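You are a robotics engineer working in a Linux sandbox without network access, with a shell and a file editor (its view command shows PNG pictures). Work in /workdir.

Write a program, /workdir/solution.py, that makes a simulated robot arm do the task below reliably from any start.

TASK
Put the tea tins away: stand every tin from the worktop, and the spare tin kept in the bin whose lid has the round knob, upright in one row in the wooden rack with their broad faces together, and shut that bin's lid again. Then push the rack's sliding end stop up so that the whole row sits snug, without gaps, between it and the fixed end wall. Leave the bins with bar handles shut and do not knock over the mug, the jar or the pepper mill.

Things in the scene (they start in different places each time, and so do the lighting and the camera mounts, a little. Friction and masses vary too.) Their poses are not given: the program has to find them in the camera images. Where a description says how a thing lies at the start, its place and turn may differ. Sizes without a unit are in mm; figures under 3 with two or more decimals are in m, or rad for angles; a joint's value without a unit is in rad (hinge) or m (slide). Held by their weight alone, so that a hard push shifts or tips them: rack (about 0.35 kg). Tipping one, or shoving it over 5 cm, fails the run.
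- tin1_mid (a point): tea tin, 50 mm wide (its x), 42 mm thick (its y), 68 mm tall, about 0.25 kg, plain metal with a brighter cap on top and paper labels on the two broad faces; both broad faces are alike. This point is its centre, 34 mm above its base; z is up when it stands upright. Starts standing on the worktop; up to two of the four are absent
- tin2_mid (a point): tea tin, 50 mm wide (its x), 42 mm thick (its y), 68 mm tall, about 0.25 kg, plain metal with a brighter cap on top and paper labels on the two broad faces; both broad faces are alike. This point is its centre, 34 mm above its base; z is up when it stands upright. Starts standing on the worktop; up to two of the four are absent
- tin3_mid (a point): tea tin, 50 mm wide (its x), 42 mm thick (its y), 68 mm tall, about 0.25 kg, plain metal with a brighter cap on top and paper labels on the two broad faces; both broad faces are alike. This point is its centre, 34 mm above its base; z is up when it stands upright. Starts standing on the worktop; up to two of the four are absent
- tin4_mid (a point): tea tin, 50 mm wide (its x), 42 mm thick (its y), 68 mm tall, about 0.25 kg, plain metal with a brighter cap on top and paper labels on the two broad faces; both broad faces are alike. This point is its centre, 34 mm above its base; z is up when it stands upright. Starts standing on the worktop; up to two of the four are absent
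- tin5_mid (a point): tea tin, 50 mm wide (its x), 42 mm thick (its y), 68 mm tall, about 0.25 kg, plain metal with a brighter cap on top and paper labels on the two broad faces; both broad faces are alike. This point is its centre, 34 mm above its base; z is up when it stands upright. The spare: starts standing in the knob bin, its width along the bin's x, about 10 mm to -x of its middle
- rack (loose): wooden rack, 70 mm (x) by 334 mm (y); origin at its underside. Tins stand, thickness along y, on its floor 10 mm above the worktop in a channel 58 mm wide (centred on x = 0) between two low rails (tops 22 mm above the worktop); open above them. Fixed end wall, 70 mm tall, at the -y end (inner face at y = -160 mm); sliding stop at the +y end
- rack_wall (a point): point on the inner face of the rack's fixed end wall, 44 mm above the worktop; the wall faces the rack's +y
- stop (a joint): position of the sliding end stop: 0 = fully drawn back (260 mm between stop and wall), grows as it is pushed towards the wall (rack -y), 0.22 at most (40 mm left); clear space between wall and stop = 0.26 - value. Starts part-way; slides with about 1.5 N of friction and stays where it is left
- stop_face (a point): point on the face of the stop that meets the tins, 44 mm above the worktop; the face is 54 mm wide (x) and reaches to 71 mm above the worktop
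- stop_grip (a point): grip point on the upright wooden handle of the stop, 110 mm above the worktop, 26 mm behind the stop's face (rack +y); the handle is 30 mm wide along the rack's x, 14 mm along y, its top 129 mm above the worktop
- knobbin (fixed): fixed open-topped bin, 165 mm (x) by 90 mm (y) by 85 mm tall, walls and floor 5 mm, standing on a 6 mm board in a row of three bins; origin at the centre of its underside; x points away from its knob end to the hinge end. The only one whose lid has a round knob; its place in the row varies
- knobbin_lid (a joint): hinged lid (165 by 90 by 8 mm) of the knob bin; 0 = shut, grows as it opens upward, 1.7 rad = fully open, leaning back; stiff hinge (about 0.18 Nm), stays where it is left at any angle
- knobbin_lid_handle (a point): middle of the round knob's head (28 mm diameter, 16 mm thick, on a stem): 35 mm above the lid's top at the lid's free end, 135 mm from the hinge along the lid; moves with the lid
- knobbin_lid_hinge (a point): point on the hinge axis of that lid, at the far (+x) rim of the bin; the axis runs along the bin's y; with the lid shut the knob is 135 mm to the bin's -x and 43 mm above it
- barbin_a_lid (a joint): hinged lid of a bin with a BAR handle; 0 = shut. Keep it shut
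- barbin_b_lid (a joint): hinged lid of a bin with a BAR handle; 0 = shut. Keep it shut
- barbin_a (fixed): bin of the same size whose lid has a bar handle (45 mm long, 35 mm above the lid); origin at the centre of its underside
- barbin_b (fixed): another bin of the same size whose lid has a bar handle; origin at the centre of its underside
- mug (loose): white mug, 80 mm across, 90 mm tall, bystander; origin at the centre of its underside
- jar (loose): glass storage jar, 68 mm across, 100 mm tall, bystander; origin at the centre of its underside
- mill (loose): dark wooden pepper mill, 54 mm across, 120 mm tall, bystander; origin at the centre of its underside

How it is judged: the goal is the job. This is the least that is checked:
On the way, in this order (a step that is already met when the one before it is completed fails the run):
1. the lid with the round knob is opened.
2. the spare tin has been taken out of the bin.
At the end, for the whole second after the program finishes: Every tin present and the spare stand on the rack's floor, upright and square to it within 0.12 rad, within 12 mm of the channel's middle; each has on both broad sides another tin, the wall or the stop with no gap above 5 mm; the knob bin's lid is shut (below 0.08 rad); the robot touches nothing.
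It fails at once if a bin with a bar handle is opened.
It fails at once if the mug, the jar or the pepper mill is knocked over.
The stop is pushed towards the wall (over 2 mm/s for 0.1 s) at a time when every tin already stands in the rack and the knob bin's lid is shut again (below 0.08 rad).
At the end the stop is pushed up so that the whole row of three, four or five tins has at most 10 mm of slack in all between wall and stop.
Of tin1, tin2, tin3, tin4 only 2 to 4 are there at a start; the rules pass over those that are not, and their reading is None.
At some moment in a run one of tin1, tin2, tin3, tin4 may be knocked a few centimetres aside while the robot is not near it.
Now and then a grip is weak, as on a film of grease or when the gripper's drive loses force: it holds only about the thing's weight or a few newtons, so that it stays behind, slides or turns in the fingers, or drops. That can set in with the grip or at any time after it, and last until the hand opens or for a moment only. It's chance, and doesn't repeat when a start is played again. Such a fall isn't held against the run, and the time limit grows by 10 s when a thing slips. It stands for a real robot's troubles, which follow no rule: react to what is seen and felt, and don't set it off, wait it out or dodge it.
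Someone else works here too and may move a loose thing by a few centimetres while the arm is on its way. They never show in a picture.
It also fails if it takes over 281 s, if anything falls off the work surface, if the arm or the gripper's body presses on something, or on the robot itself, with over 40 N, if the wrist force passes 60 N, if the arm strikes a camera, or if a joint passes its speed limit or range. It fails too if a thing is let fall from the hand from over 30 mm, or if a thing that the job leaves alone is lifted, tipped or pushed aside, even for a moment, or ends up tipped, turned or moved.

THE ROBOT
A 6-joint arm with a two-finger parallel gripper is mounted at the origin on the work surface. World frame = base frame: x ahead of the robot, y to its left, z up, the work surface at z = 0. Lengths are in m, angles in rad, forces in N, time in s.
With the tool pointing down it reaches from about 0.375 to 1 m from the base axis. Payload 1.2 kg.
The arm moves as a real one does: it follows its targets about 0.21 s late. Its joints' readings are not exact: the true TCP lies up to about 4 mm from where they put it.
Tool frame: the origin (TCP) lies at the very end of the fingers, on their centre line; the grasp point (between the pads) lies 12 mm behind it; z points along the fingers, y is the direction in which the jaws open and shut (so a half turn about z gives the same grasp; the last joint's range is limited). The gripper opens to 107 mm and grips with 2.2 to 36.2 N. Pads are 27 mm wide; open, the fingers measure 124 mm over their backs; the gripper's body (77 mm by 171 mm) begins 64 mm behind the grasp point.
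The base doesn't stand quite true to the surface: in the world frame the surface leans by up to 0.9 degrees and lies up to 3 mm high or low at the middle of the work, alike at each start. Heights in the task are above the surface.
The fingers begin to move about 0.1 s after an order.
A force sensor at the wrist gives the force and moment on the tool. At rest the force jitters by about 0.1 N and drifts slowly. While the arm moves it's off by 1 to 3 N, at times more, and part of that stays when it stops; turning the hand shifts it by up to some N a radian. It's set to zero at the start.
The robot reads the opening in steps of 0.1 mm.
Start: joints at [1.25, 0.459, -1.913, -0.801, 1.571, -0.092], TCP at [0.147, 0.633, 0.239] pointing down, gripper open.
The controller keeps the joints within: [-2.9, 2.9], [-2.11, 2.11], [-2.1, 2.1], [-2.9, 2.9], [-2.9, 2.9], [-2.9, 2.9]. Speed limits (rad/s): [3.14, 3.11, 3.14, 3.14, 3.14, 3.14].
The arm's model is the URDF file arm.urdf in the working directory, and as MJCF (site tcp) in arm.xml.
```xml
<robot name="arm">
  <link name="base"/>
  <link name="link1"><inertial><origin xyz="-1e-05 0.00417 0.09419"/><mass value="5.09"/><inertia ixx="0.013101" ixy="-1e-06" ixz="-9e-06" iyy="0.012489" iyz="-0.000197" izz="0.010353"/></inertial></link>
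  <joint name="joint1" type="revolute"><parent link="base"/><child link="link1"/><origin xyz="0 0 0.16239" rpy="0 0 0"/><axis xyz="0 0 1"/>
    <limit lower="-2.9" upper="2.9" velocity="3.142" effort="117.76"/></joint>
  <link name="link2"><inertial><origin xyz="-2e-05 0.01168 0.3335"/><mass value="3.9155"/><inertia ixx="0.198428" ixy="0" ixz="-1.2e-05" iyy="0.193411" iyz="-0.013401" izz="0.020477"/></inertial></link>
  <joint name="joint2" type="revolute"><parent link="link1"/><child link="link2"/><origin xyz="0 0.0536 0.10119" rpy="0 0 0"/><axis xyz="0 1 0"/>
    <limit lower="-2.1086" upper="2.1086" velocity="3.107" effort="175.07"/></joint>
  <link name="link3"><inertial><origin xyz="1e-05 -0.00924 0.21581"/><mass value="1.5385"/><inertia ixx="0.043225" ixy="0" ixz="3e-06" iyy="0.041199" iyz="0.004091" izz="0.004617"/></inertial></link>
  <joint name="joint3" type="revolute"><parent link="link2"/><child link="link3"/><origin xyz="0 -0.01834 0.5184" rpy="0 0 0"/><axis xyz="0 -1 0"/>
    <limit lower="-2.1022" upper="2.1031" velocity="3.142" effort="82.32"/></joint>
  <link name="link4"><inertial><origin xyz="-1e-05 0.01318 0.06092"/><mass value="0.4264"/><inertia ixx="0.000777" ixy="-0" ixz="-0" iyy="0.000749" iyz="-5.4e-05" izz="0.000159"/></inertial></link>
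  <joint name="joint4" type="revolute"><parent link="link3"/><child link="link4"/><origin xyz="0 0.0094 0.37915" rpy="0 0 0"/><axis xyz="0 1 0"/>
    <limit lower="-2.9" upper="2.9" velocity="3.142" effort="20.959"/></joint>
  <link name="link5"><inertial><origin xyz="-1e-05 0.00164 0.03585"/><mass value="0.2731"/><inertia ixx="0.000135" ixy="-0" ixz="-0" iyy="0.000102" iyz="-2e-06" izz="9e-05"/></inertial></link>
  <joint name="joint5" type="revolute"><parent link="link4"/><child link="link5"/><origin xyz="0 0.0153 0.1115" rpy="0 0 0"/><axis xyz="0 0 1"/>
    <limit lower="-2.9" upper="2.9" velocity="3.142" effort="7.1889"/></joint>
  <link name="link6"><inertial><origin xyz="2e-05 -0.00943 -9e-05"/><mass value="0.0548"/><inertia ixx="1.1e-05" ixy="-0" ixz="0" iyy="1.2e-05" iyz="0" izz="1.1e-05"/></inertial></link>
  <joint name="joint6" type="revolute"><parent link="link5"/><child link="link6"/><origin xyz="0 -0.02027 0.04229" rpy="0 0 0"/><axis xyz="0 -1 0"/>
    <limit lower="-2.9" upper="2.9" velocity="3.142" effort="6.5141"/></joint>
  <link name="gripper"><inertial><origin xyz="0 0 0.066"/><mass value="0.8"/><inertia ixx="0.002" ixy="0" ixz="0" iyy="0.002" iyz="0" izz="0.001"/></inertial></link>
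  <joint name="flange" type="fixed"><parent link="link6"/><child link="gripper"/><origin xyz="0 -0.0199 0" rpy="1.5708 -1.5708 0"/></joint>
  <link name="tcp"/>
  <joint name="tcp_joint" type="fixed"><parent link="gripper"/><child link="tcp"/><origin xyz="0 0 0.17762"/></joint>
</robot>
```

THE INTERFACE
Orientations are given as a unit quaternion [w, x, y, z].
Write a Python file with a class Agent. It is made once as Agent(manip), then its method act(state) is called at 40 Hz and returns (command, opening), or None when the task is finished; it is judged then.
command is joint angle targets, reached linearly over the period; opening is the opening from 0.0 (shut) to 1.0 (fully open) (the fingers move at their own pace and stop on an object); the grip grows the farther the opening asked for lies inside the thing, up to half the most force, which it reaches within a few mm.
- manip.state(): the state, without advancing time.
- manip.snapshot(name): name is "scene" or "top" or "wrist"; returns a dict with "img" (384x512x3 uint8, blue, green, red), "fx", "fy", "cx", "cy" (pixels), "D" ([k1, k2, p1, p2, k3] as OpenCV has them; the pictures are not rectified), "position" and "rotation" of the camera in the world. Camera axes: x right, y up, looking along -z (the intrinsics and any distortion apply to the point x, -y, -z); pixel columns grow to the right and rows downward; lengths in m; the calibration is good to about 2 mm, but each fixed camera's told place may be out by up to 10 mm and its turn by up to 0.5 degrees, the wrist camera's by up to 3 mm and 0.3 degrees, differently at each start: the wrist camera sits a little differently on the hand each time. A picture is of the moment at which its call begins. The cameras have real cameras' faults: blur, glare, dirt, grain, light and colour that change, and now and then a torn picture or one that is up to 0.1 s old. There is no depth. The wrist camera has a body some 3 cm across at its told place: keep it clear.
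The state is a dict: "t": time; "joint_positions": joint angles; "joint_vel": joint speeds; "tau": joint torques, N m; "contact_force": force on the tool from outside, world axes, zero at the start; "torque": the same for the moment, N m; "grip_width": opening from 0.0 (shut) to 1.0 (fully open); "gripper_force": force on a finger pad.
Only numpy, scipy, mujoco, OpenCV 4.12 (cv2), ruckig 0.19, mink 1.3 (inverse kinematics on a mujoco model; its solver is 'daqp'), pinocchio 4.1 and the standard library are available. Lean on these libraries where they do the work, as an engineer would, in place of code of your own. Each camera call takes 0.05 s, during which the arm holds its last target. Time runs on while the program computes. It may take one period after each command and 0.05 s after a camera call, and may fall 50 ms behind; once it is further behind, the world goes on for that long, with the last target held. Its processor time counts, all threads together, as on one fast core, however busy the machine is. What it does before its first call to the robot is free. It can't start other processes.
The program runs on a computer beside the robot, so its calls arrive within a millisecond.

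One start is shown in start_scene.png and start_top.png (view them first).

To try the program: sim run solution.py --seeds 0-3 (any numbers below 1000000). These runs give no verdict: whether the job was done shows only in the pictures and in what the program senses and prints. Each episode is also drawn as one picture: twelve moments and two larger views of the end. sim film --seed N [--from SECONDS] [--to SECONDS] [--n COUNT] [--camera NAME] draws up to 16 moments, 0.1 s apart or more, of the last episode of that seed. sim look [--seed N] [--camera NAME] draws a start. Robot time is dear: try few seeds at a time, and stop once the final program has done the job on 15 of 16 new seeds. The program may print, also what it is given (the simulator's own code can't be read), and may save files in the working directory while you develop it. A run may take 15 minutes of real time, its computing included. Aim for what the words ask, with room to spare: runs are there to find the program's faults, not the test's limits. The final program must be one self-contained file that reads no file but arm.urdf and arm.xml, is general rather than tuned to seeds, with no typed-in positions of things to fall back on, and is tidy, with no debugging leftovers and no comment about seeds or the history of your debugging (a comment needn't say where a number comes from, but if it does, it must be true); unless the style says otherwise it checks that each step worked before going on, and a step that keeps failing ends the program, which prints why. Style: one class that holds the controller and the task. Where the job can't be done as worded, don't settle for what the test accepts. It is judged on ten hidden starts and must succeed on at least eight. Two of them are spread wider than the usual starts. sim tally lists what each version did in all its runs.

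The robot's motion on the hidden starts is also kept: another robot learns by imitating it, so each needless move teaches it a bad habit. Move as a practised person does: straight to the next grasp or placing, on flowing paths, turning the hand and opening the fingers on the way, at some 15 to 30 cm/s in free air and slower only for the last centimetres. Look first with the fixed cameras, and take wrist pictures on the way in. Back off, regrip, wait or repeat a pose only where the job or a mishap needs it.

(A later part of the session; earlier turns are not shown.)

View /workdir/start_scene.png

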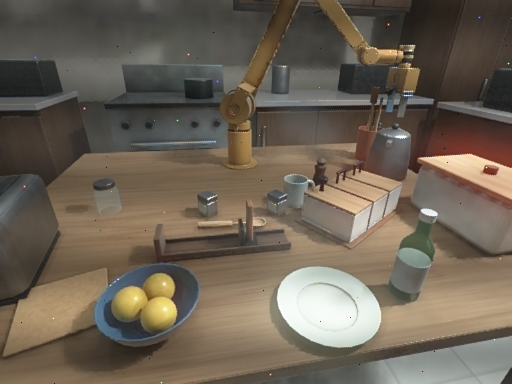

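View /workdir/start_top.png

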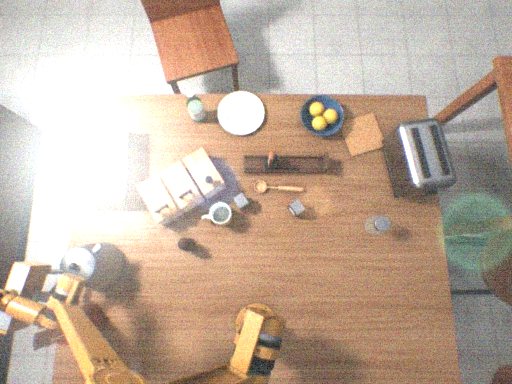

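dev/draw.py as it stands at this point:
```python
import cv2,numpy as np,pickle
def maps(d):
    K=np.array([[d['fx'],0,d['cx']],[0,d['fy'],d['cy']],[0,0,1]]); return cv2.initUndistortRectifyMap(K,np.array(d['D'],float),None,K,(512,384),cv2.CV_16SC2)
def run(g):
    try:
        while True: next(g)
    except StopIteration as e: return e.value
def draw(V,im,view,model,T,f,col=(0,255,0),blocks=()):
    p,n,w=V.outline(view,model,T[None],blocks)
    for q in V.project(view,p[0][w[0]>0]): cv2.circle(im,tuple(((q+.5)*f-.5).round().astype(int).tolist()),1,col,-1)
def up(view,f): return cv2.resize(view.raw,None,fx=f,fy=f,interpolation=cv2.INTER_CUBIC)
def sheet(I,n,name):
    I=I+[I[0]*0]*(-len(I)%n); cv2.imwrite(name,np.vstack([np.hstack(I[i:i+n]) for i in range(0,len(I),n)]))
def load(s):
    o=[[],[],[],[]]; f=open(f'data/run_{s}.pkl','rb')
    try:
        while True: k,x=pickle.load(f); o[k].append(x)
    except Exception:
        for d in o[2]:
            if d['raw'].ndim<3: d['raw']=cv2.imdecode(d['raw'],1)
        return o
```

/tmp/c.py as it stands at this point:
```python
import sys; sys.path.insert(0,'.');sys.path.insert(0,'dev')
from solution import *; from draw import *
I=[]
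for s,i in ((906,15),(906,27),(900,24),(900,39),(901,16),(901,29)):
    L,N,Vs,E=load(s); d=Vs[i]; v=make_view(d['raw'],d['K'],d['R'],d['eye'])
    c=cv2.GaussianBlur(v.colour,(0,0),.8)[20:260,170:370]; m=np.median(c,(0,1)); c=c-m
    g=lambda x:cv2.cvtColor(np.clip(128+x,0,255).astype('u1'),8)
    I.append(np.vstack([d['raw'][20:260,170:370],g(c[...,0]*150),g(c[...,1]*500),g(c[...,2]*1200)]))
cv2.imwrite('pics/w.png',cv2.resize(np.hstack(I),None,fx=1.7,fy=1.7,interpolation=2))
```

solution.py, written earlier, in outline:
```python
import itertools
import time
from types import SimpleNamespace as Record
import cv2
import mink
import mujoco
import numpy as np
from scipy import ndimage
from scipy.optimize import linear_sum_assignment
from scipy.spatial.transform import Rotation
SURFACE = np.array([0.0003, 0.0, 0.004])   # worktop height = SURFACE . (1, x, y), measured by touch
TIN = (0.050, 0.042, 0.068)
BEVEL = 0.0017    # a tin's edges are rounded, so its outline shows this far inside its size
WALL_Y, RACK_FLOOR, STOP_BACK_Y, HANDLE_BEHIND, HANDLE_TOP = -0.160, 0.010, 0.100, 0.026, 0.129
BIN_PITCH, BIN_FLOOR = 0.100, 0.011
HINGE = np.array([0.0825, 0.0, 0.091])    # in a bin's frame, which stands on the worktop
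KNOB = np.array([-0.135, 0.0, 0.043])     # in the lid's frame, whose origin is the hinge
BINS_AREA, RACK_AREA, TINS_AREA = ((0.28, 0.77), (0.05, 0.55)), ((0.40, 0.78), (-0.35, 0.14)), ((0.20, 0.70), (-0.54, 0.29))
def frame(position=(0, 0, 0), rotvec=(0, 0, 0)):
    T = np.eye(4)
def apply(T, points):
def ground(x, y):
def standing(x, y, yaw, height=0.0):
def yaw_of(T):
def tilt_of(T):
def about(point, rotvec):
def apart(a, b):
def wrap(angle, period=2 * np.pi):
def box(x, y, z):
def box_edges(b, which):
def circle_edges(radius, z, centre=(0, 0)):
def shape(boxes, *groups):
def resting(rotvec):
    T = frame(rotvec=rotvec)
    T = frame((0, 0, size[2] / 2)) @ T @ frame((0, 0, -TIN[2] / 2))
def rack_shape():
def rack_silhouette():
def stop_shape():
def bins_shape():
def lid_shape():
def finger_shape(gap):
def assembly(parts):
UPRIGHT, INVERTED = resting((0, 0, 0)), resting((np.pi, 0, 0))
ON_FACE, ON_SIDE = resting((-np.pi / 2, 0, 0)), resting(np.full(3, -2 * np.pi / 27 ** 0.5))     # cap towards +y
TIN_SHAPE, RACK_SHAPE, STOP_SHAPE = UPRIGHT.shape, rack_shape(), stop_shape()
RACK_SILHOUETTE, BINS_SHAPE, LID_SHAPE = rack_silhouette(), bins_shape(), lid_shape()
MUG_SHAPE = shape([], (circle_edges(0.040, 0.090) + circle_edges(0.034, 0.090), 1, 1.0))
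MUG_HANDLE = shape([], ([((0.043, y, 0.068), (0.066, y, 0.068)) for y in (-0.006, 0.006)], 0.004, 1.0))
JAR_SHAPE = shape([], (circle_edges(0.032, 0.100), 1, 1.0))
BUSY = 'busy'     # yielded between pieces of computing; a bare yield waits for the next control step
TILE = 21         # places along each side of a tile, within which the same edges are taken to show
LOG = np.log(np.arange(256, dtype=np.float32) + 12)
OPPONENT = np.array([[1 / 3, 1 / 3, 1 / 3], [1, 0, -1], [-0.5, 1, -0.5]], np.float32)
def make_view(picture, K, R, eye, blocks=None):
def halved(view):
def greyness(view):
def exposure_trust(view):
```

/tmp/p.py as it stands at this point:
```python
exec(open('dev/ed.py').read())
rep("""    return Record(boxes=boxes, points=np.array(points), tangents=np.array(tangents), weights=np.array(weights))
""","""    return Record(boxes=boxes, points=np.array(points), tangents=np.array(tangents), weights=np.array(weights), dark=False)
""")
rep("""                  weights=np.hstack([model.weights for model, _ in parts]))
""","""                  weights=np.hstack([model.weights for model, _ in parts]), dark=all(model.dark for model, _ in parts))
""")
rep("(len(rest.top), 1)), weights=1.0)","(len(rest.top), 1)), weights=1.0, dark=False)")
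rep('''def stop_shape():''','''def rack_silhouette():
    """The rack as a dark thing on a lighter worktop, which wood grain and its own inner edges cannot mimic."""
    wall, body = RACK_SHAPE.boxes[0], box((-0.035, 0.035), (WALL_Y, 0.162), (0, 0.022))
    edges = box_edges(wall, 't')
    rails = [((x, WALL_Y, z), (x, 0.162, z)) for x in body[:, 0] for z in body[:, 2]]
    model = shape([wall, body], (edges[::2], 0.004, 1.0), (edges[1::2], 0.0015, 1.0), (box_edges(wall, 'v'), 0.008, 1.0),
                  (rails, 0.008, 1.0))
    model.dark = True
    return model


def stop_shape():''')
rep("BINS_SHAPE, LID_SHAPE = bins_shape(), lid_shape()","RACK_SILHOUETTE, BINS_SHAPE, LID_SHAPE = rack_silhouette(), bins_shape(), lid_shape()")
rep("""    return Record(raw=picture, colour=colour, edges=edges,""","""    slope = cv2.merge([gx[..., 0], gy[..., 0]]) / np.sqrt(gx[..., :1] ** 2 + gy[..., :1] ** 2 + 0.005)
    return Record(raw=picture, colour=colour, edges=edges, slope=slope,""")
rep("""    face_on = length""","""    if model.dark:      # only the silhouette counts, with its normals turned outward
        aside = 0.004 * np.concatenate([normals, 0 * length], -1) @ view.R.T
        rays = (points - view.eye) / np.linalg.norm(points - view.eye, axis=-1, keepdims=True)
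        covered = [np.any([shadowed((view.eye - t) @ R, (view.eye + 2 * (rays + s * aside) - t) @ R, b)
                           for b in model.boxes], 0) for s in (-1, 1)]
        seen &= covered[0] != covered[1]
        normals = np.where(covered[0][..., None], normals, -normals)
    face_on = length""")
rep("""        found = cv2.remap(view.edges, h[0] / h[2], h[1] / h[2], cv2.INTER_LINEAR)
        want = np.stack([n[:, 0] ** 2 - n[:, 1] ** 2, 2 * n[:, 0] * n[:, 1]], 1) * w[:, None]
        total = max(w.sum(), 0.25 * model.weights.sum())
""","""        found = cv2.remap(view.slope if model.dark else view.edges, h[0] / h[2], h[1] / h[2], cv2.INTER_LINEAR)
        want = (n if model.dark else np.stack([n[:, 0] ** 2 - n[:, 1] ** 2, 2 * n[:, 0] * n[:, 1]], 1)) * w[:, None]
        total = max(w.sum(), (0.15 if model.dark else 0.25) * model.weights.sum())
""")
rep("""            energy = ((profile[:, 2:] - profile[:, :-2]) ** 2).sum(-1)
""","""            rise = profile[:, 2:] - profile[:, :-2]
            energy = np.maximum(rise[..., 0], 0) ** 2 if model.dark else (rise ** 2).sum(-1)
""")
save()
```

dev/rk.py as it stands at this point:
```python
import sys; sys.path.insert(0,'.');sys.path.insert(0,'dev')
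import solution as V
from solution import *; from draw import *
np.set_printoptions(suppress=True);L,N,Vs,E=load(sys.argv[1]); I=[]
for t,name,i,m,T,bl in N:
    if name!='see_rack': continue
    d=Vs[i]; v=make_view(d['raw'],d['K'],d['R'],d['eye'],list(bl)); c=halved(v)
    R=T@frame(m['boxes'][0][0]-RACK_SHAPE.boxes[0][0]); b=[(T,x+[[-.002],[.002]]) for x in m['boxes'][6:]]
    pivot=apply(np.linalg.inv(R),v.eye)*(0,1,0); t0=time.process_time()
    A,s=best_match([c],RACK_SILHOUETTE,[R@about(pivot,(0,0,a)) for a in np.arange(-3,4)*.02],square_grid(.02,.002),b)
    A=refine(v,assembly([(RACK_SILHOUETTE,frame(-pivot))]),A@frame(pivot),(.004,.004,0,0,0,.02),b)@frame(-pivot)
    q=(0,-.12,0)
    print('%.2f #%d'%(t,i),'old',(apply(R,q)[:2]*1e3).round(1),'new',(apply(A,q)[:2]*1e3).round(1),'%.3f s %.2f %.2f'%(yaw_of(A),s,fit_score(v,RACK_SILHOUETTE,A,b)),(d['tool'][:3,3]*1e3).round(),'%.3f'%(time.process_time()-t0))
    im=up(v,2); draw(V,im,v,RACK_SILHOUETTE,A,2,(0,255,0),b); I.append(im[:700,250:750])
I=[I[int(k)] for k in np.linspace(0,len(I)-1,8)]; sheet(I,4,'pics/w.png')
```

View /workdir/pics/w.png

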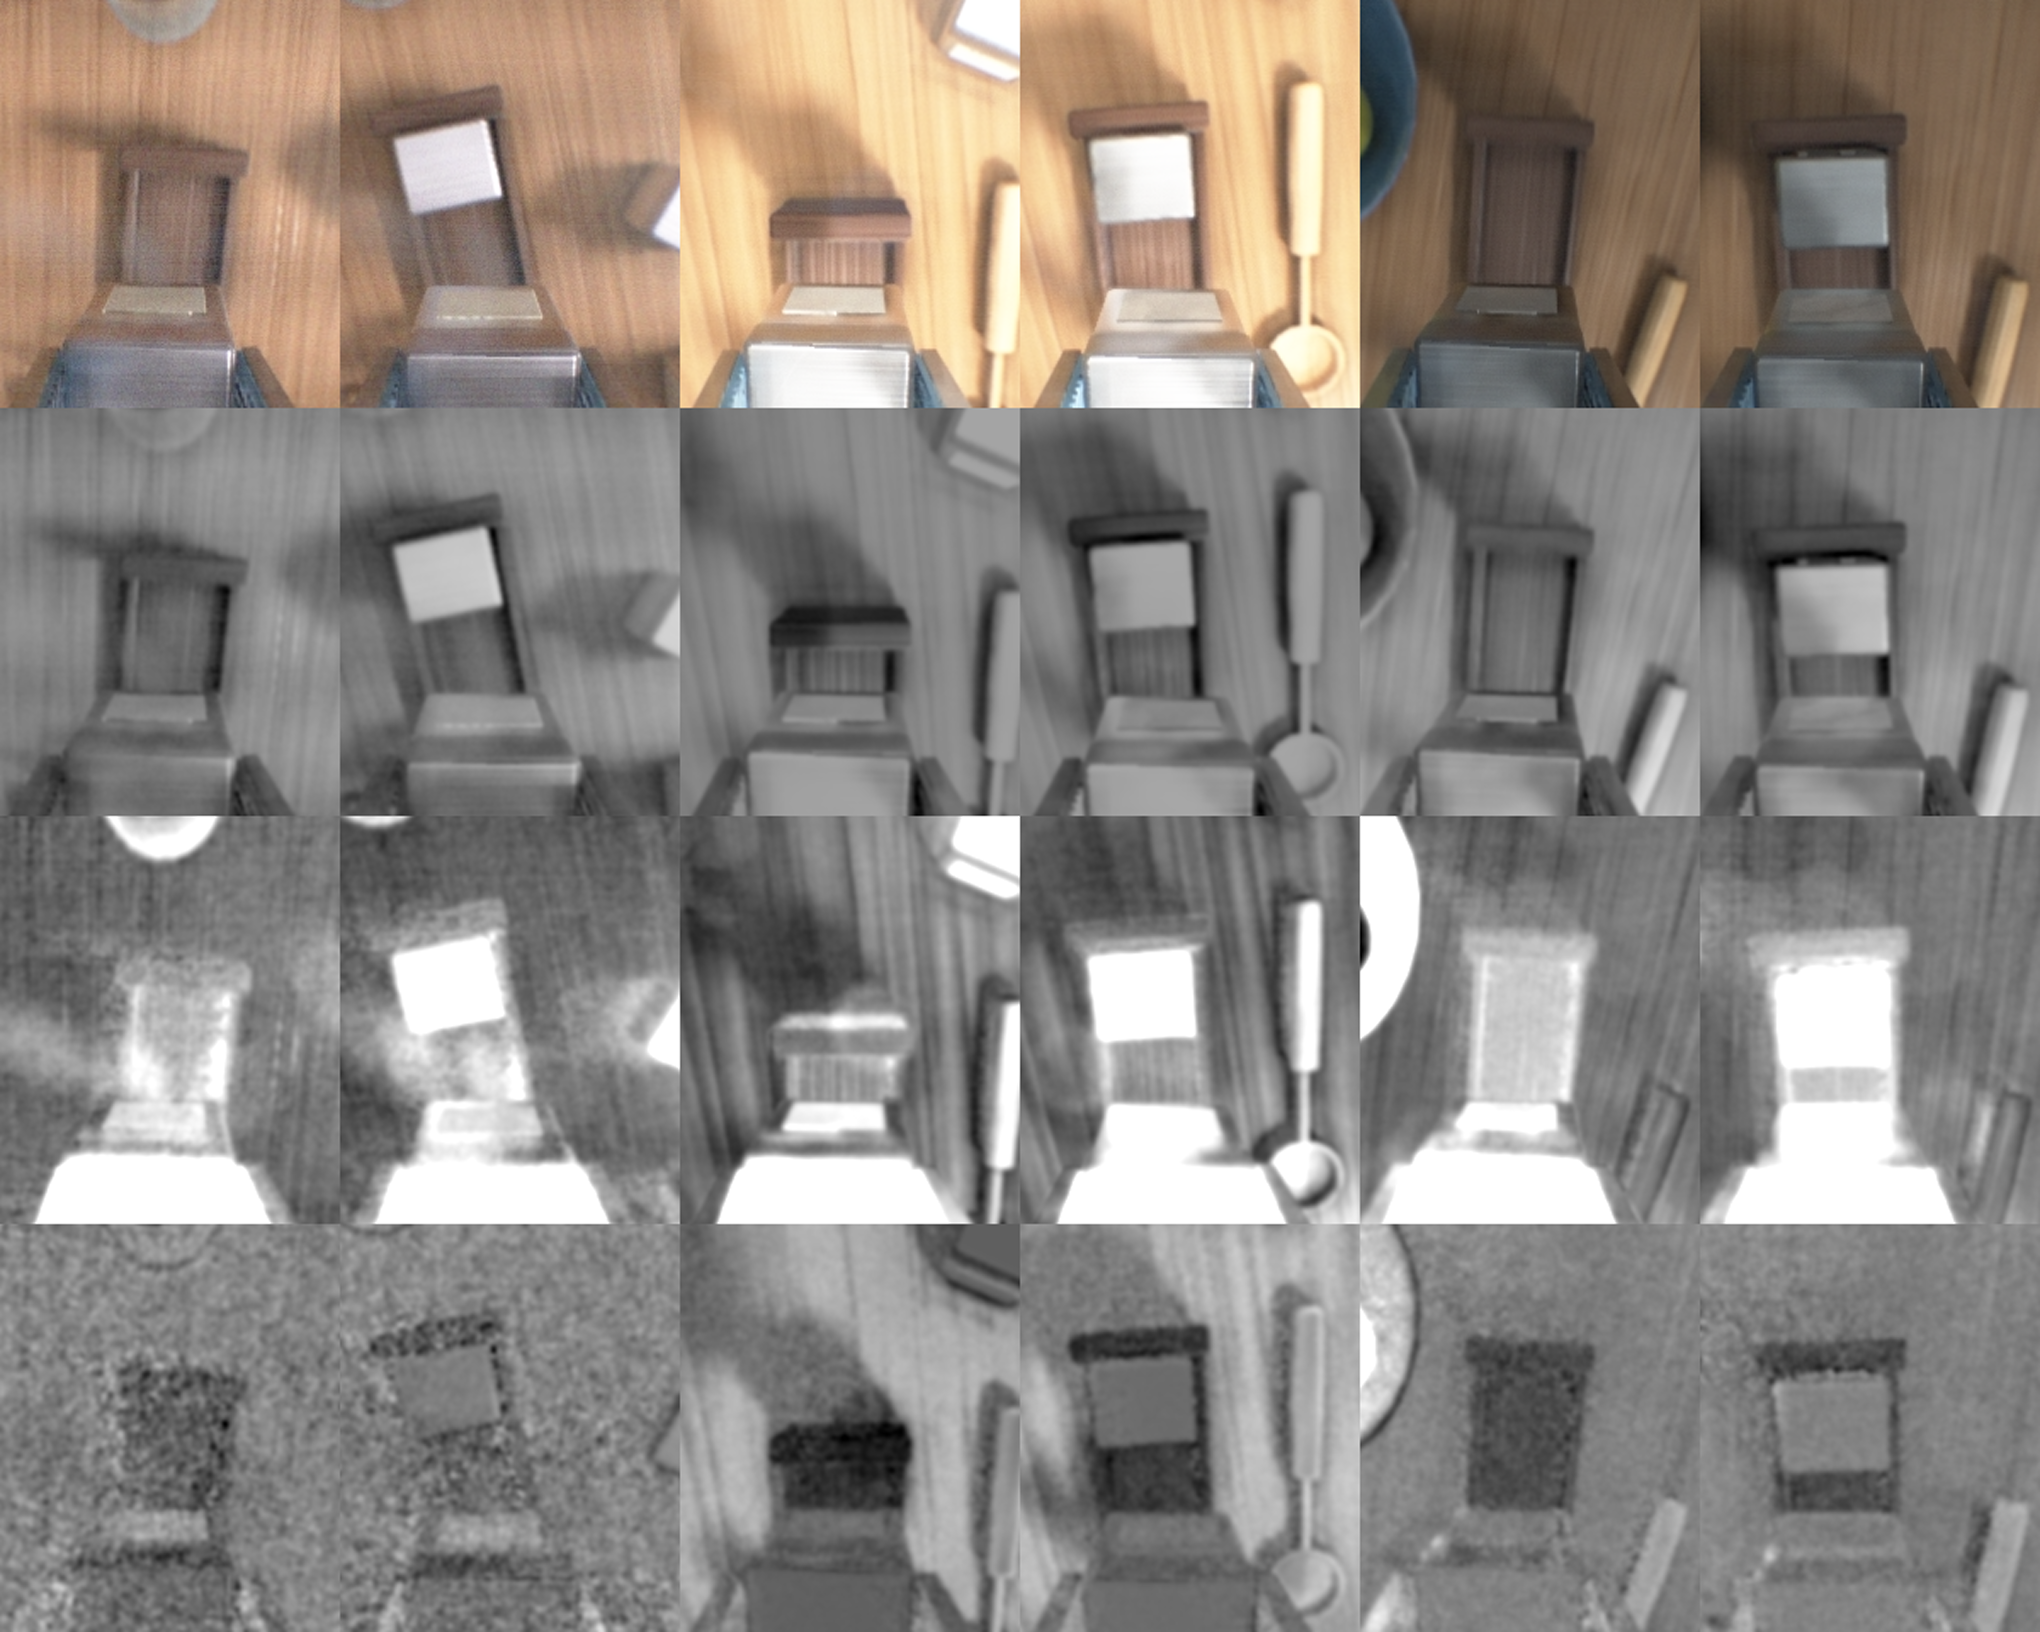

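```bash
cd /workdir; export OPENBLAS_NUM_THREADS=1; cat > /tmp/p.py <<'E'
exec(open('dev/ed.py').read())
between("    slope = cv2.merge","    return Record(raw=","""    yellow = cv2.GaussianBlur(colour[..., 2] - 0.4 * colour[..., 1], (0, 0), 0.8)
    yellow = np.clip((yellow - np.percentile(yellow[::8, ::8], 65)) / 0.1, -1.1, 0.3)
    slope = cv2.merge([cv2.Sobel(yellow, -1, i, 1 - i, scale=0.4) for i in (1, 0)])
""")
rep("""            rise = profile[:, 2:] - profile[:, :-2]
            energy = np.maximum(rise[..., 0], 0) ** 2 if model.dark else (rise ** 2).sum(-1)
""","""            energy = ((profile[:, 2:] - profile[:, :-2]) ** 2).sum(-1)
""")
save()
E
python /tmp/p.py
cat > dev/rk.py <<'E'
import sys; sys.path.insert(0,'.');sys.path.insert(0,'dev')
import solution as V
from solution import *; from draw import *
np.set_printoptions(suppress=True); I=[]
for sd in sys.argv[1:]:
  L,N,Vs,E=load(sd); J=[]; S=[]
  for t,name,i,m,T,bl in N:
    if name!='see_rack' or Vs[i]['tool'][2,3]<.14: continue
    d=Vs[i]; v=make_view(d['raw'],d['K'],d['R'],d['eye'],list(bl)); c=halved(v)
    R=T@frame(m['boxes'][0][0]-RACK_SHAPE.boxes[0][0]); b=[(T,x+[[-.002],[.002]]) for x in m['boxes'][6:]]
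    pivot=apply(np.linalg.inv(R),v.eye)*(0,1,0); t0=time.process_time()
    A,s=best_match([c],RACK_SILHOUETTE,[R@about(pivot,(0,0,a)) for a in np.arange(-3,4)*.02],square_grid(.02,.002),b)
    A,s2=best_match([v],RACK_SILHOUETTE,[A@about(pivot,(0,0,a)) for a in np.arange(-2,3)*.01],square_grid(.002,.0005),b)
    q=(0,-.12,0)
    print('%.2f #%d'%(t,i),'old',(apply(R,q)[:2]*1e3).round(1),'new',(apply(A,q)[:2]*1e3).round(1),'%.3f s %.2f %.2f'%(yaw_of(A),s,s2),(d['tool'][:3,3]*1e3).round(),'%.3f'%(time.process_time()-t0))
    im=up(v,2); draw(V,im,v,RACK_SILHOUETTE,A,2,(0,255,0),b); J.append(im[:700,250:750])
    S.append([best_match([v],Record(**dict(vars(RACK_SILHOUETTE),points=RACK_SILHOUETTE.points*(k/35,1,1),boxes=[x*(k/35,1,1) for x in RACK_SILHOUETTE.boxes])),[A@about(pivot,(0,0,a)) for a in np.arange(-2,3)*.01],square_grid(.002,.0005),b)[1] for k in (32,33,34,35,36)])
  print(np.mean(S,0))
  I+=[J[int(k)] for k in np.linspace(0,len(J)-1,4)]
sheet(I,4,'pics/w.png')
E
python dev/rk.py 900 901 906
```

View /workdir/pics/w.png

```text
16.79 #21 old [ 625.5 -171.8] new [ 622.6 -172.7] -0.138 s 0.66 0.48 [ 601. -106.  207.] 0.012
16.99 #22 old [ 621.7 -174.1] new [ 622.2 -174. ] -0.123 s 0.65 0.50 [ 610. -151.  203.] 0.011
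17.14 #23 old [ 622.7 -171.3] new [ 622.4 -171.7] -0.126 s 0.74 0.56 [ 615. -177.  185.] 0.009
17.27 #24 old [ 623.1 -173.1] new [ 622.6 -172.6] -0.125 s 0.82 0.61 [ 620. -184.  168.] 0.010
34.07 #37 old [ 624.8 -174. ] new [ 621.1 -174. ] -0.117 s 0.68 0.48 [582. -78. 204.] 0.011
34.27 #38 old [ 625.9 -174.4] new [ 622.4 -174.4] -0.116 s 0.66 0.48 [ 607. -116.  199.] 0.013
34.39 #39 old [ 627.  -174.5] new [ 622.1 -174. ] -0.122 s 0.61 0.44 [ 619. -134.  184.] 0.011
42.77 #48 old [ 627.3 -173.4] new [ 623.1 -174.3] -0.120 s 0.58 0.42 [ 605. -162.  191.] 0.013
42.97 #49 old [ 627.  -173.9] new [ 623.2 -173.9] -0.120 s 0.68 0.47 [ 623. -124.  190.] 0.012
45.22 #51 old [ 627.1 -173.6] new [ 622.7 -173.7] -0.116 s 0.71 0.54 [ 636. -106.  144.] 0.011
45.47 #52 old [ 627.7 -173.7] new [ 623.1 -173.6] -0.111 s 0.71 0.54 [ 635. -107.  176.] 0.011
45.69 #53 old [ 627.7 -173.8] new [ 622.7 -173.8] -0.116 s 0.72 0.55 [ 635. -107.  185.] 0.011
45.87 #54 old [ 627.6 -173.7] new [ 623.4 -173.7] -0.118 s 0.75 0.56 [ 635. -104.  183.] 0.011
46.02 #55 old [ 627.6 -173.8] new [ 623.2 -173.3] -0.110 s 0.74 0.55 [ 635. -103.  174.] 0.011
48.42 #59 old [ 627.3 -173.6] new [ 622.7 -173.6] -0.118 s 0.72 0.54 [ 636. -105.  166.] 0.011
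48.57 #60 old [ 627.4 -173.5] new [ 622.8 -173.5] -0.117 s 0.77 0.61 [ 636. -104.  181.] 0.011
50.92 #64 old [ 627.4 -173.7] new [ 622.8 -173.7] -0.120 s 0.74 0.56 [ 636. -105.  158.] 0.011
51.12 #65 old [ 627.4 -173.5] new [ 622.8 -173.5] -0.115 s 0.72 0.56 [ 636. -104.  180.] 0.011
64.72 #75 old [ 627.9 -174.3] new [ 622.3 -174.7] -0.115 s 0.62 0.47 [ 582. -148.  192.] 0.011
64.92 #76 old [ 627.3 -173.8] new [ 622.5 -173.7] -0.121 s 0.66 0.49 [ 615. -121.  190.] 0.011
67.37 #80 old [ 627.5 -173.6] new [ 623.  -173.6] -0.121 s 0.71 0.52 [ 636. -106.  167.] 0.011
67.57 #81 old [ 627.4 -173.5] new [ 622.8 -173.5] -0.119 s 0.74 0.56 [ 637. -105.  185.] 0.011
70.04 #85 old [ 627.5 -173.6] new [ 623.3 -174.1] -0.112 s 0.75 0.56 [ 636. -106.  170.] 0.011
70.22 #86 old [ 627.4 -173.5] new [ 622.8 -173.5] -0.120 s 0.73 0.55 [ 636. -105.  185.] 0.011
72.69 #90 old [ 627.5 -173.7] new [ 623.3 -173.6] -0.112 s 0.76 0.57 [ 636. -106.  170.] 0.011
72.87 #91 old [ 627.4 -173.4] new [ 622.8 -173.4] -0.120 s 0.73 0.55 [ 636. -105.  185.] 0.011
83.44 #97 old [ 628.1 -174.3] new [ 622.5 -175.2] -0.117 s 0.64 0.50 [ 581. -149.  192.] 0.011
83.64 #98 old [ 627.1 -174.1] new [ 623.5 -174. ] -0.112 s 0.66 0.47 [ 615. -122.  191.] 0.012
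86.12 #102 old [ 627.4 -173.6] new [ 623.2 -174.1] -0.112 s 0.74 0.55 [ 636. -106.  170.] 0.011
[0.37051618 0.4236127  0.49861437 0.5279816  0.46985725]
15.22 #15 old [ 660.2 -224.5] new [ 660.7 -224.5] 0.098 s 0.75 0.55 [ 644. -146.  207.] 0.011
15.43 #16 old [ 661.3 -223.2] new [ 661.8 -225.2] 0.104 s 0.69 0.50 [ 655. -192.  203.] 0.010
29.02 #25 old [ 659.6 -223.1] new [ 660.2 -226.1] 0.089 s 0.64 0.47 [ 605. -153.  173.] 0.010
29.25 #26 old [ 660.6 -225.7] new [ 660.1 -226.2] 0.094 s 0.69 0.52 [ 631. -174.  173.] 0.012
29.38 #27 old [ 664.1 -227. ] new [ 665.  -227.1] 0.126 s 0.62 0.46 [ 645. -186.  170.] 0.011
29.50 #28 old [ 661.2 -225.8] new [ 661.7 -225.8] 0.095 s 0.64 0.46 [ 652. -191.  164.] 0.010
29.62 #29 old [ 661.5 -225.9] new [ 662.  -225.9] 0.101 s 0.62 0.46 [ 656. -195.  156.] 0.010
35.60 #33 old [ 659.1 -225.7] new [ 661.1 -226.2] 0.099 s 0.63 0.46 [ 561. -170.  171.] 0.011
35.80 #34 old [ 660.2 -225.5] new [ 660. -226.] 0.104 s 0.69 0.48 [ 606. -163.  173.] 0.012
42.88 #38 old [ 657.6 -224.9] new [ 658.6 -224.9] 0.097 s 0.61 0.43 [ 579. -152.  192.] 0.011
43.08 #39 old [ 658.5 -224.3] new [ 657.3 -224.8] 0.094 s 0.70 0.49 [ 619. -131.  190.] 0.012
43.23 #40 old [ 658.9 -224.1] new [ 659.3 -227.5] 0.101 s 0.80 0.58 [ 640. -119.  180.] 0.010
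43.38 #41 old [ 660.  -224.1] new [ 659.5 -231.1] 0.102 s 0.80 0.59 [ 648. -114.  162.] 0.010
44.80 #46 old [ 659.3 -223.8] new [ 659.3 -227.3] 0.099 s 0.84 0.62 [ 648. -114.  141.] 0.010
57.38 #62 old [ 658.5 -224. ] new [ 657.3 -224.1] 0.090 s 0.60 0.42 [ 581. -125.  192.] 0.009
57.58 #63 old [ 658.1 -224.3] new [ 659.6 -233.3] 0.090 s 0.76 0.55 [ 622. -118.  190.] 0.010
57.73 #64 old [ 659.5 -224.2] new [ 658.2 -223.6] 0.091 s 0.80 0.57 [ 641. -115.  179.] 0.010
57.88 #65 old [ 659.6 -224.2] new [ 658.6 -224.1] 0.100 s 0.79 0.60 [ 646. -114.  162.] 0.009
71.83 #86 old [ 658.6 -224.3] new [ 657.9 -225.8] 0.100 s 0.59 0.43 [ 581. -124.  192.] 0.010
72.03 #87 old [ 658.7 -224.3] new [ 658.8 -225.2] 0.098 s 0.76 0.54 [ 622. -118.  190.] 0.010
72.17 #88 old [ 659.3 -224. ] new [ 659. -230.] 0.101 s 0.80 0.57 [ 640. -114.  179.] 0.009
72.33 #89 old [ 659.7 -224.1] new [ 659.7 -232.6] 0.097 s 0.83 0.62 [ 646. -114.  162.] 0.010
73.78 #93 old [ 660.  -223.9] new [ 660.  -233.4] 0.102 s 0.84 0.63 [ 649. -113.  164.] 0.010
73.92 #94 old [ 660.1 -223.7] new [ 659.3 -229.7] 0.094 s 0.83 0.62 [ 649. -113.  181.] 0.010
[0.34492943 0.39375958 0.5017956  0.52631897 0.4546363 ]
15.24 #14 old [ 568.7 -242.2] new [ 570.1 -241.7] -0.035 s 0.49 0.37 [ 572. -179.  207.] 0.011
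15.44 #15 old [ 570.6 -242.6] new [ 570.6 -242.1] -0.037 s 0.56 0.44 [ 575. -225.  203.] 0.011
30.04 #25 old [ 568.6 -241.9] new [ 569.1 -243.4] -0.036 s 0.53 0.39 [ 542. -157.  203.] 0.010
30.27 #26 old [ 575.2 -241.8] new [ 568.9 -242.8] -0.031 s 0.50 0.38 [ 555. -183.  203.] 0.011
30.39 #27 old [ 575.4 -241.6] new [ 569.9 -243.6] -0.035 s 0.50 0.41 [ 563. -198.  196.] 0.011
32.79 #33 old [ 575.8 -247. ] new [ 571.3 -247.5] -0.026 s 0.49 0.39 [ 576. -222.  152.] 0.009
32.92 #34 old [ 576.  -247.3] new [ 571.2 -246.8] -0.028 s 0.50 0.38 [ 576. -223.  155.] 0.009
44.52 #68 old [ 575.2 -247.9] new [ 569.7 -250.3] -0.024 s 0.42 0.28 [ 485. -217.  173.] 0.011
44.73 #69 old [ 575.7 -247.8] new [ 569.1 -249.4] -0.043 s 0.39 0.31 [ 531. -220.  172.] 0.011
44.85 #70 old [ 575.4 -247.3] new [ 570.4 -250.3] -0.032 s 0.44 0.33 [ 557. -222.  169.] 0.011
47.25 #76 old [ 577.5 -253.7] new [ 572.2 -254.7] -0.027 s 0.45 0.34 [ 575. -229.  151.] 0.010
48.60 #82 old [ 577.6 -258.8] new [ 572.6 -258.8] -0.002 s 0.51 0.38 [ 574. -236.  141.] 0.009
59.00 #95 old [ 574.9 -258.9] new [ 570.6 -262.5] -0.038 s 0.38 0.30 [ 490. -240.  173.] 0.011
59.20 #96 old [ 575.1 -259.5] new [ 571.2 -261.6] -0.023 s 0.44 0.38 [ 536. -237.  172.] 0.012
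69.40 #103 old [ 574.5 -259.8] new [ 570.5 -260.8] -0.037 s 0.53 0.44 [ 523. -147.  173.] 0.011
69.65 #104 old [ 576.1 -259.8] new [ 570.4 -260.8] -0.026 s 0.53 0.41 [ 549. -169.  173.] 0.013
[0.30719396 0.33865112 0.36630383 0.3704034  0.34288365]
```

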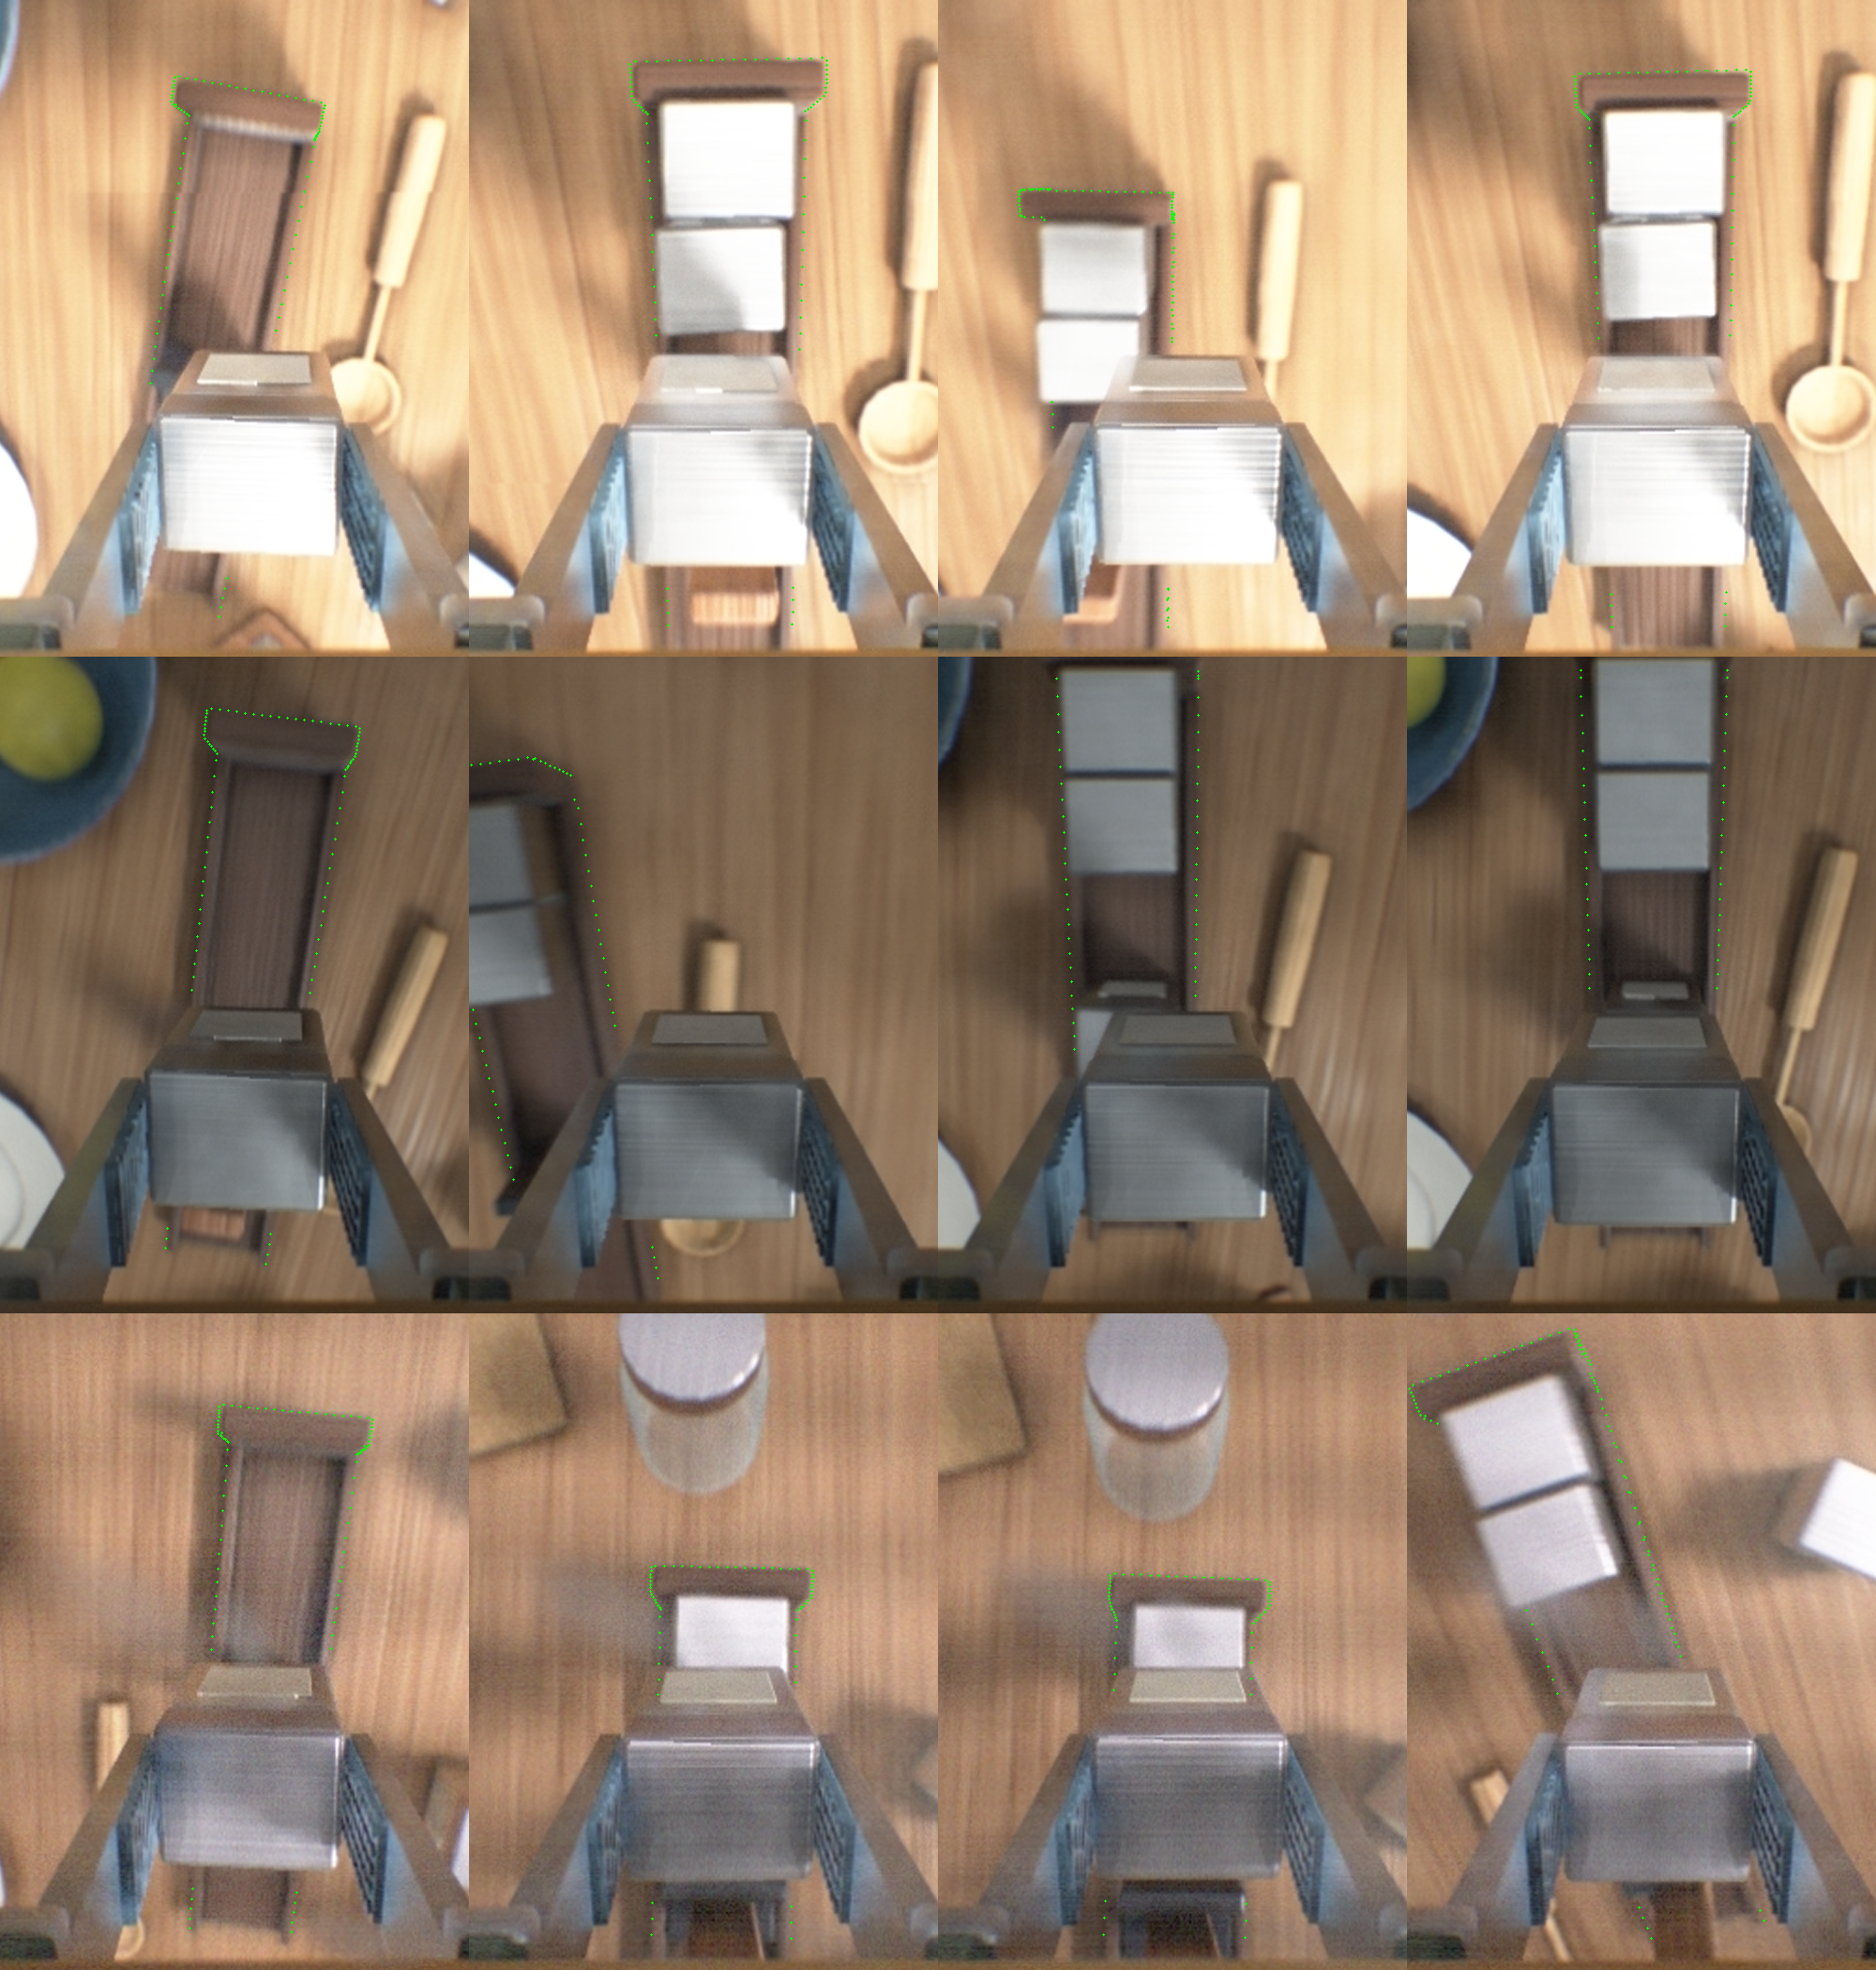

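```bash
cd /workdir; export OPENBLAS_NUM_THREADS=1; cat > /tmp/c.py <<'E'
import sys; sys.path.insert(0,'.');sys.path.insert(0,'dev')
from solution import *; from draw import *
for sd in (900,901,906):
  L,N,Vs,E=load(sd); o=[]
  for t,name,i,m,T,bl in N:
    if name!='see_racked_tin' or t>60: continue
    d=Vs[i]; v=make_view(d['raw'],d['K'],d['R'],d['eye'],list(d['blocks'])); v.coarse=halved(v)
    sh=shown_top(v,UPRIGHT,T); c=np.median(sample(v.colour,project(v,sh)),0); w=np.percentile(v.coarse.colour[::4,::4,1],25); md=np.median(v.colour[:300],(0,1))
    o.append('%.1f y%.0f s%.2f g%.2f L%.2f'%(t,T[1,3]*1e3,fit_score(v,TIN_SHAPE,T,bl),(c[1]-w)/max(-w,.15),c[0]-md[0]))
  print(sd,' | '.join(o))
E
python /tmp/c.py
```

```text
900 19.1 y-192 s0.71 g0.99 L0.22 | 34.1 y-188 s0.69 g0.98 L0.15 | 34.3 y-191 s0.92 g0.98 L0.23 | 34.4 y-192 s0.94 g0.99 L0.23 | 36.0 y-193 s0.70 g0.95 L0.10 | 36.2 y-192 s0.76 g0.97 L0.10 | 36.5 y-192 s0.84 g0.96 L0.00 | 36.7 y-191 s0.85 g0.97 L0.16 | 38.5 y-149 s0.79 g1.00 L0.24 | 42.8 y-191 s0.84 g0.99 L0.21 | 43.0 y-192 s0.91 g0.98 L0.23 | 43.0 y-149 s0.86 g0.99 L0.24 | 45.2 y-191 s0.95 g0.99 L0.27 | 45.2 y-148 s0.85 g0.96 L0.14 | 45.5 y-191 s0.95 g0.99 L0.28 | 45.5 y-148 s0.85 g0.99 L0.27 | 45.7 y-192 s0.95 g1.00 L0.28 | 45.7 y-148 s0.96 g0.99 L0.27 | 45.9 y-191 s0.88 g1.00 L0.27 | 45.9 y-148 s0.93 g0.99 L0.26 | 46.0 y-192 s0.95 g1.00 L0.27 | 46.0 y-148 s0.94 g0.99 L0.26 | 47.9 y-192 s0.93 g0.97 L0.17 | 47.9 y-149 s0.83 g0.93 L0.11 | 48.2 y-191 s0.95 g0.99 L0.27 | 48.2 y-148 s0.82 g0.96 L0.10 | 48.4 y-191 s0.96 g0.99 L0.27 | 48.4 y-148 s0.88 g0.99 L0.26 | 48.6 y-191 s0.94 g0.99 L0.28 | 48.6 y-147 s0.88 g0.99 L0.27 | 50.5 y-192 s0.93 g0.97 L0.16 | 50.5 y-149 s0.81 g0.94 L0.11 | 50.7 y-191 s0.95 g1.00 L0.27 | 50.7 y-148 s0.83 g0.97 L0.03 | 50.9 y-191 s0.96 g0.99 L0.27 | 50.9 y-148 s0.86 g0.98 L0.25 | 51.1 y-191 s0.95 g0.99 L0.28 | 51.1 y-148 s0.89 g0.99 L0.27
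901 17.3 y-243 s0.68 g1.15 L0.31 | 29.0 y-240 s0.73 g1.14 L0.27 | 29.2 y-242 s0.89 g1.13 L0.28 | 29.4 y-243 s0.93 g1.13 L0.30 | 29.5 y-242 s0.90 g1.13 L0.32 | 29.6 y-241 s0.82 g1.13 L0.29 | 31.5 y-201 s0.84 g1.15 L0.43 | 35.6 y-243 s0.81 g1.13 L0.02 | 35.6 y-200 s0.78 g1.14 L0.25 | 35.8 y-242 s0.87 g1.13 L0.11 | 35.8 y-200 s0.83 g1.13 L0.05 | 37.7 y-158 s0.90 g1.14 L0.31 | 42.9 y-242 s0.74 g1.12 L0.10 | 42.9 y-199 s0.71 g1.13 L0.06 | 42.9 y-159 s0.27 g0.44 L-0.43 | 43.1 y-241 s0.90 g1.13 L0.32 | 43.1 y-199 s0.90 g1.13 L0.29 | 43.1 y-160 s0.53 g0.47 L-0.29 | 43.2 y-240 s0.93 g1.14 L0.35 | 43.2 y-198 s0.95 g1.13 L0.37 | 43.2 y-159 s0.58 g0.47 L-0.35 | 43.4 y-240 s0.93 g1.14 L0.37 | 43.4 y-198 s0.96 g1.13 L0.39 | 43.4 y-159 s0.64 g0.49 L-0.39 | 44.1 y-241 s0.90 g1.14 L0.36 | 44.1 y-198 s0.95 g1.12 L0.39 | 44.2 y-160 s0.52 g0.48 L-0.40 | 44.4 y-241 s0.90 g1.14 L0.36 | 44.4 y-198 s0.95 g1.13 L0.40 | 44.4 y-159 s0.54 g0.48 L-0.42 | 44.6 y-241 s0.91 g1.14 L0.36 | 44.6 y-198 s0.95 g1.13 L0.40 | 44.7 y-159 s0.55 g0.50 L-0.38 | 44.8 y-240 s0.92 g1.15 L0.37 | 44.8 y-198 s0.95 g1.13 L0.40 | 44.8 y-159 s0.55 g0.46 L-0.38 | 45.6 y-241 s0.90 g1.15 L0.36 | 45.6 y-198 s0.94 g1.13 L0.39 | 45.6 y-159 s0.58 g0.50 L-0.40 | 45.9 y-241 s0.90 g1.15 L0.35 | 45.9 y-198 s0.95 g1.13 L0.39 | 45.9 y-159 s0.65 g0.50 L-0.41 | 46.1 y-241 s0.90 g1.14 L0.35 | 46.1 y-199 s0.94 g1.13 L0.39 | 46.1 y-159 s0.61 g0.49 L-0.40 | 46.2 y-240 s0.92 g1.14 L0.37 | 46.2 y-198 s0.95 g1.13 L0.40 | 46.3 y-159 s0.55 g0.48 L-0.40 | 47.1 y-198 s0.94 g1.13 L0.38 | 47.1 y-159 s0.61 g0.49 L-0.41 | 47.3 y-198 s0.94 g1.13 L0.39 | 47.3 y-159 s0.56 g0.51 L-0.38 | 47.5 y-199 s0.94 g1.13 L0.39 | 47.5 y-159 s0.56 g0.47 L-0.38 | 47.7 y-241 s0.78 g1.14 L0.34 | 47.7 y-198 s0.95 g1.14 L0.40 | 47.8 y-159 s0.58 g0.51 L-0.38 | 57.4 y-241 s0.86 g1.13 L0.20 | 57.4 y-199 s0.85 g1.13 L0.05 | 57.4 y-160 s0.43 g0.47 L-0.33 | 57.6 y-240 s0.94 g1.14 L0.35 | 57.6 y-199 s0.95 g1.13 L0.34 | 57.6 y-159 s0.59 g0.49 L-0.36 | 57.7 y-240 s0.94 g1.14 L0.35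 | 57.8 y-198 s0.96 g1.13 L0.38 | 57.8 y-160 s0.61 g0.49 L-0.33 | 57.9 y-240 s0.93 g1.14 L0.37 | 57.9 y-198 s0.96 g1.14 L0.39 | 57.9 y-159 s0.59 g0.49 L-0.39 | 58.6 y-241 s0.77 g1.13 L0.35 | 58.6 y-198 s0.95 g1.13 L0.40 | 58.7 y-159 s0.54 g0.50 L-0.41 | 58.9 y-198 s0.94 g1.14 L0.40 | 58.9 y-159 s0.50 g0.48 L-0.39 | 59.1 y-198 s0.95 g1.13 L0.40 | 59.1 y-159 s0.52 g0.51 L-0.38 | 59.3 y-241 s0.78 g1.15 L0.36 | 59.3 y-198 s0.95 g1.13 L0.40 | 59.3 y-159 s0.56 g0.50 L-0.39
906 17.3 y-262 s0.51 g1.02 L0.03 | 30.0 y-261 s0.72 g1.01 L0.44 | 30.3 y-261 s0.90 g1.01 L0.44 | 30.4 y-261 s0.93 g1.01 L0.49 | 32.0 y-261 s0.65 g1.00 L0.41 | 32.2 y-261 s0.68 g1.00 L0.41 | 32.5 y-263 s0.80 g1.01 L0.44 | 32.7 y-266 s0.80 g1.01 L0.50 | 32.8 y-265 s0.41 g1.01 L0.46 | 32.9 y-266 s0.73 g0.74 L0.19 | 34.6 y-266 s0.60 g0.75 L0.25 | 35.5 y-262 s0.61 g0.78 L0.29 | 36.0 y-268 s0.52 g1.01 L0.41 | 36.1 y-267 s0.56 g1.01 L0.41 | 44.5 y-267 s0.77 g1.02 L0.19 | 44.7 y-267 s0.81 g1.01 L0.37 | 44.9 y-267 s0.85 g1.02 L0.44 | 46.5 y-267 s0.62 g1.00 L0.43 | 46.7 y-267 s0.72 g1.01 L0.41 | 46.9 y-269 s0.79 g1.01 L0.44 | 47.1 y-274 s0.78 g1.02 L0.48 | 47.2 y-273 s0.82 g1.01 L0.44 | 48.6 y-278 s0.40 g0.77 L0.22 | 48.7 y-277 s0.42 g0.77 L0.23 | 48.9 y-277 s0.52 g0.95 L0.26 | 49.4 y-278 s0.42 g0.79 L0.25 | 49.6 y-278 s0.46 g0.85 L0.23 | 49.9 y-278 s0.42 g0.75 L0.27 | 59.0 y-279 s0.68 g1.01 L0.02 | 59.2 y-278 s0.78 g1.02 L0.38
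```

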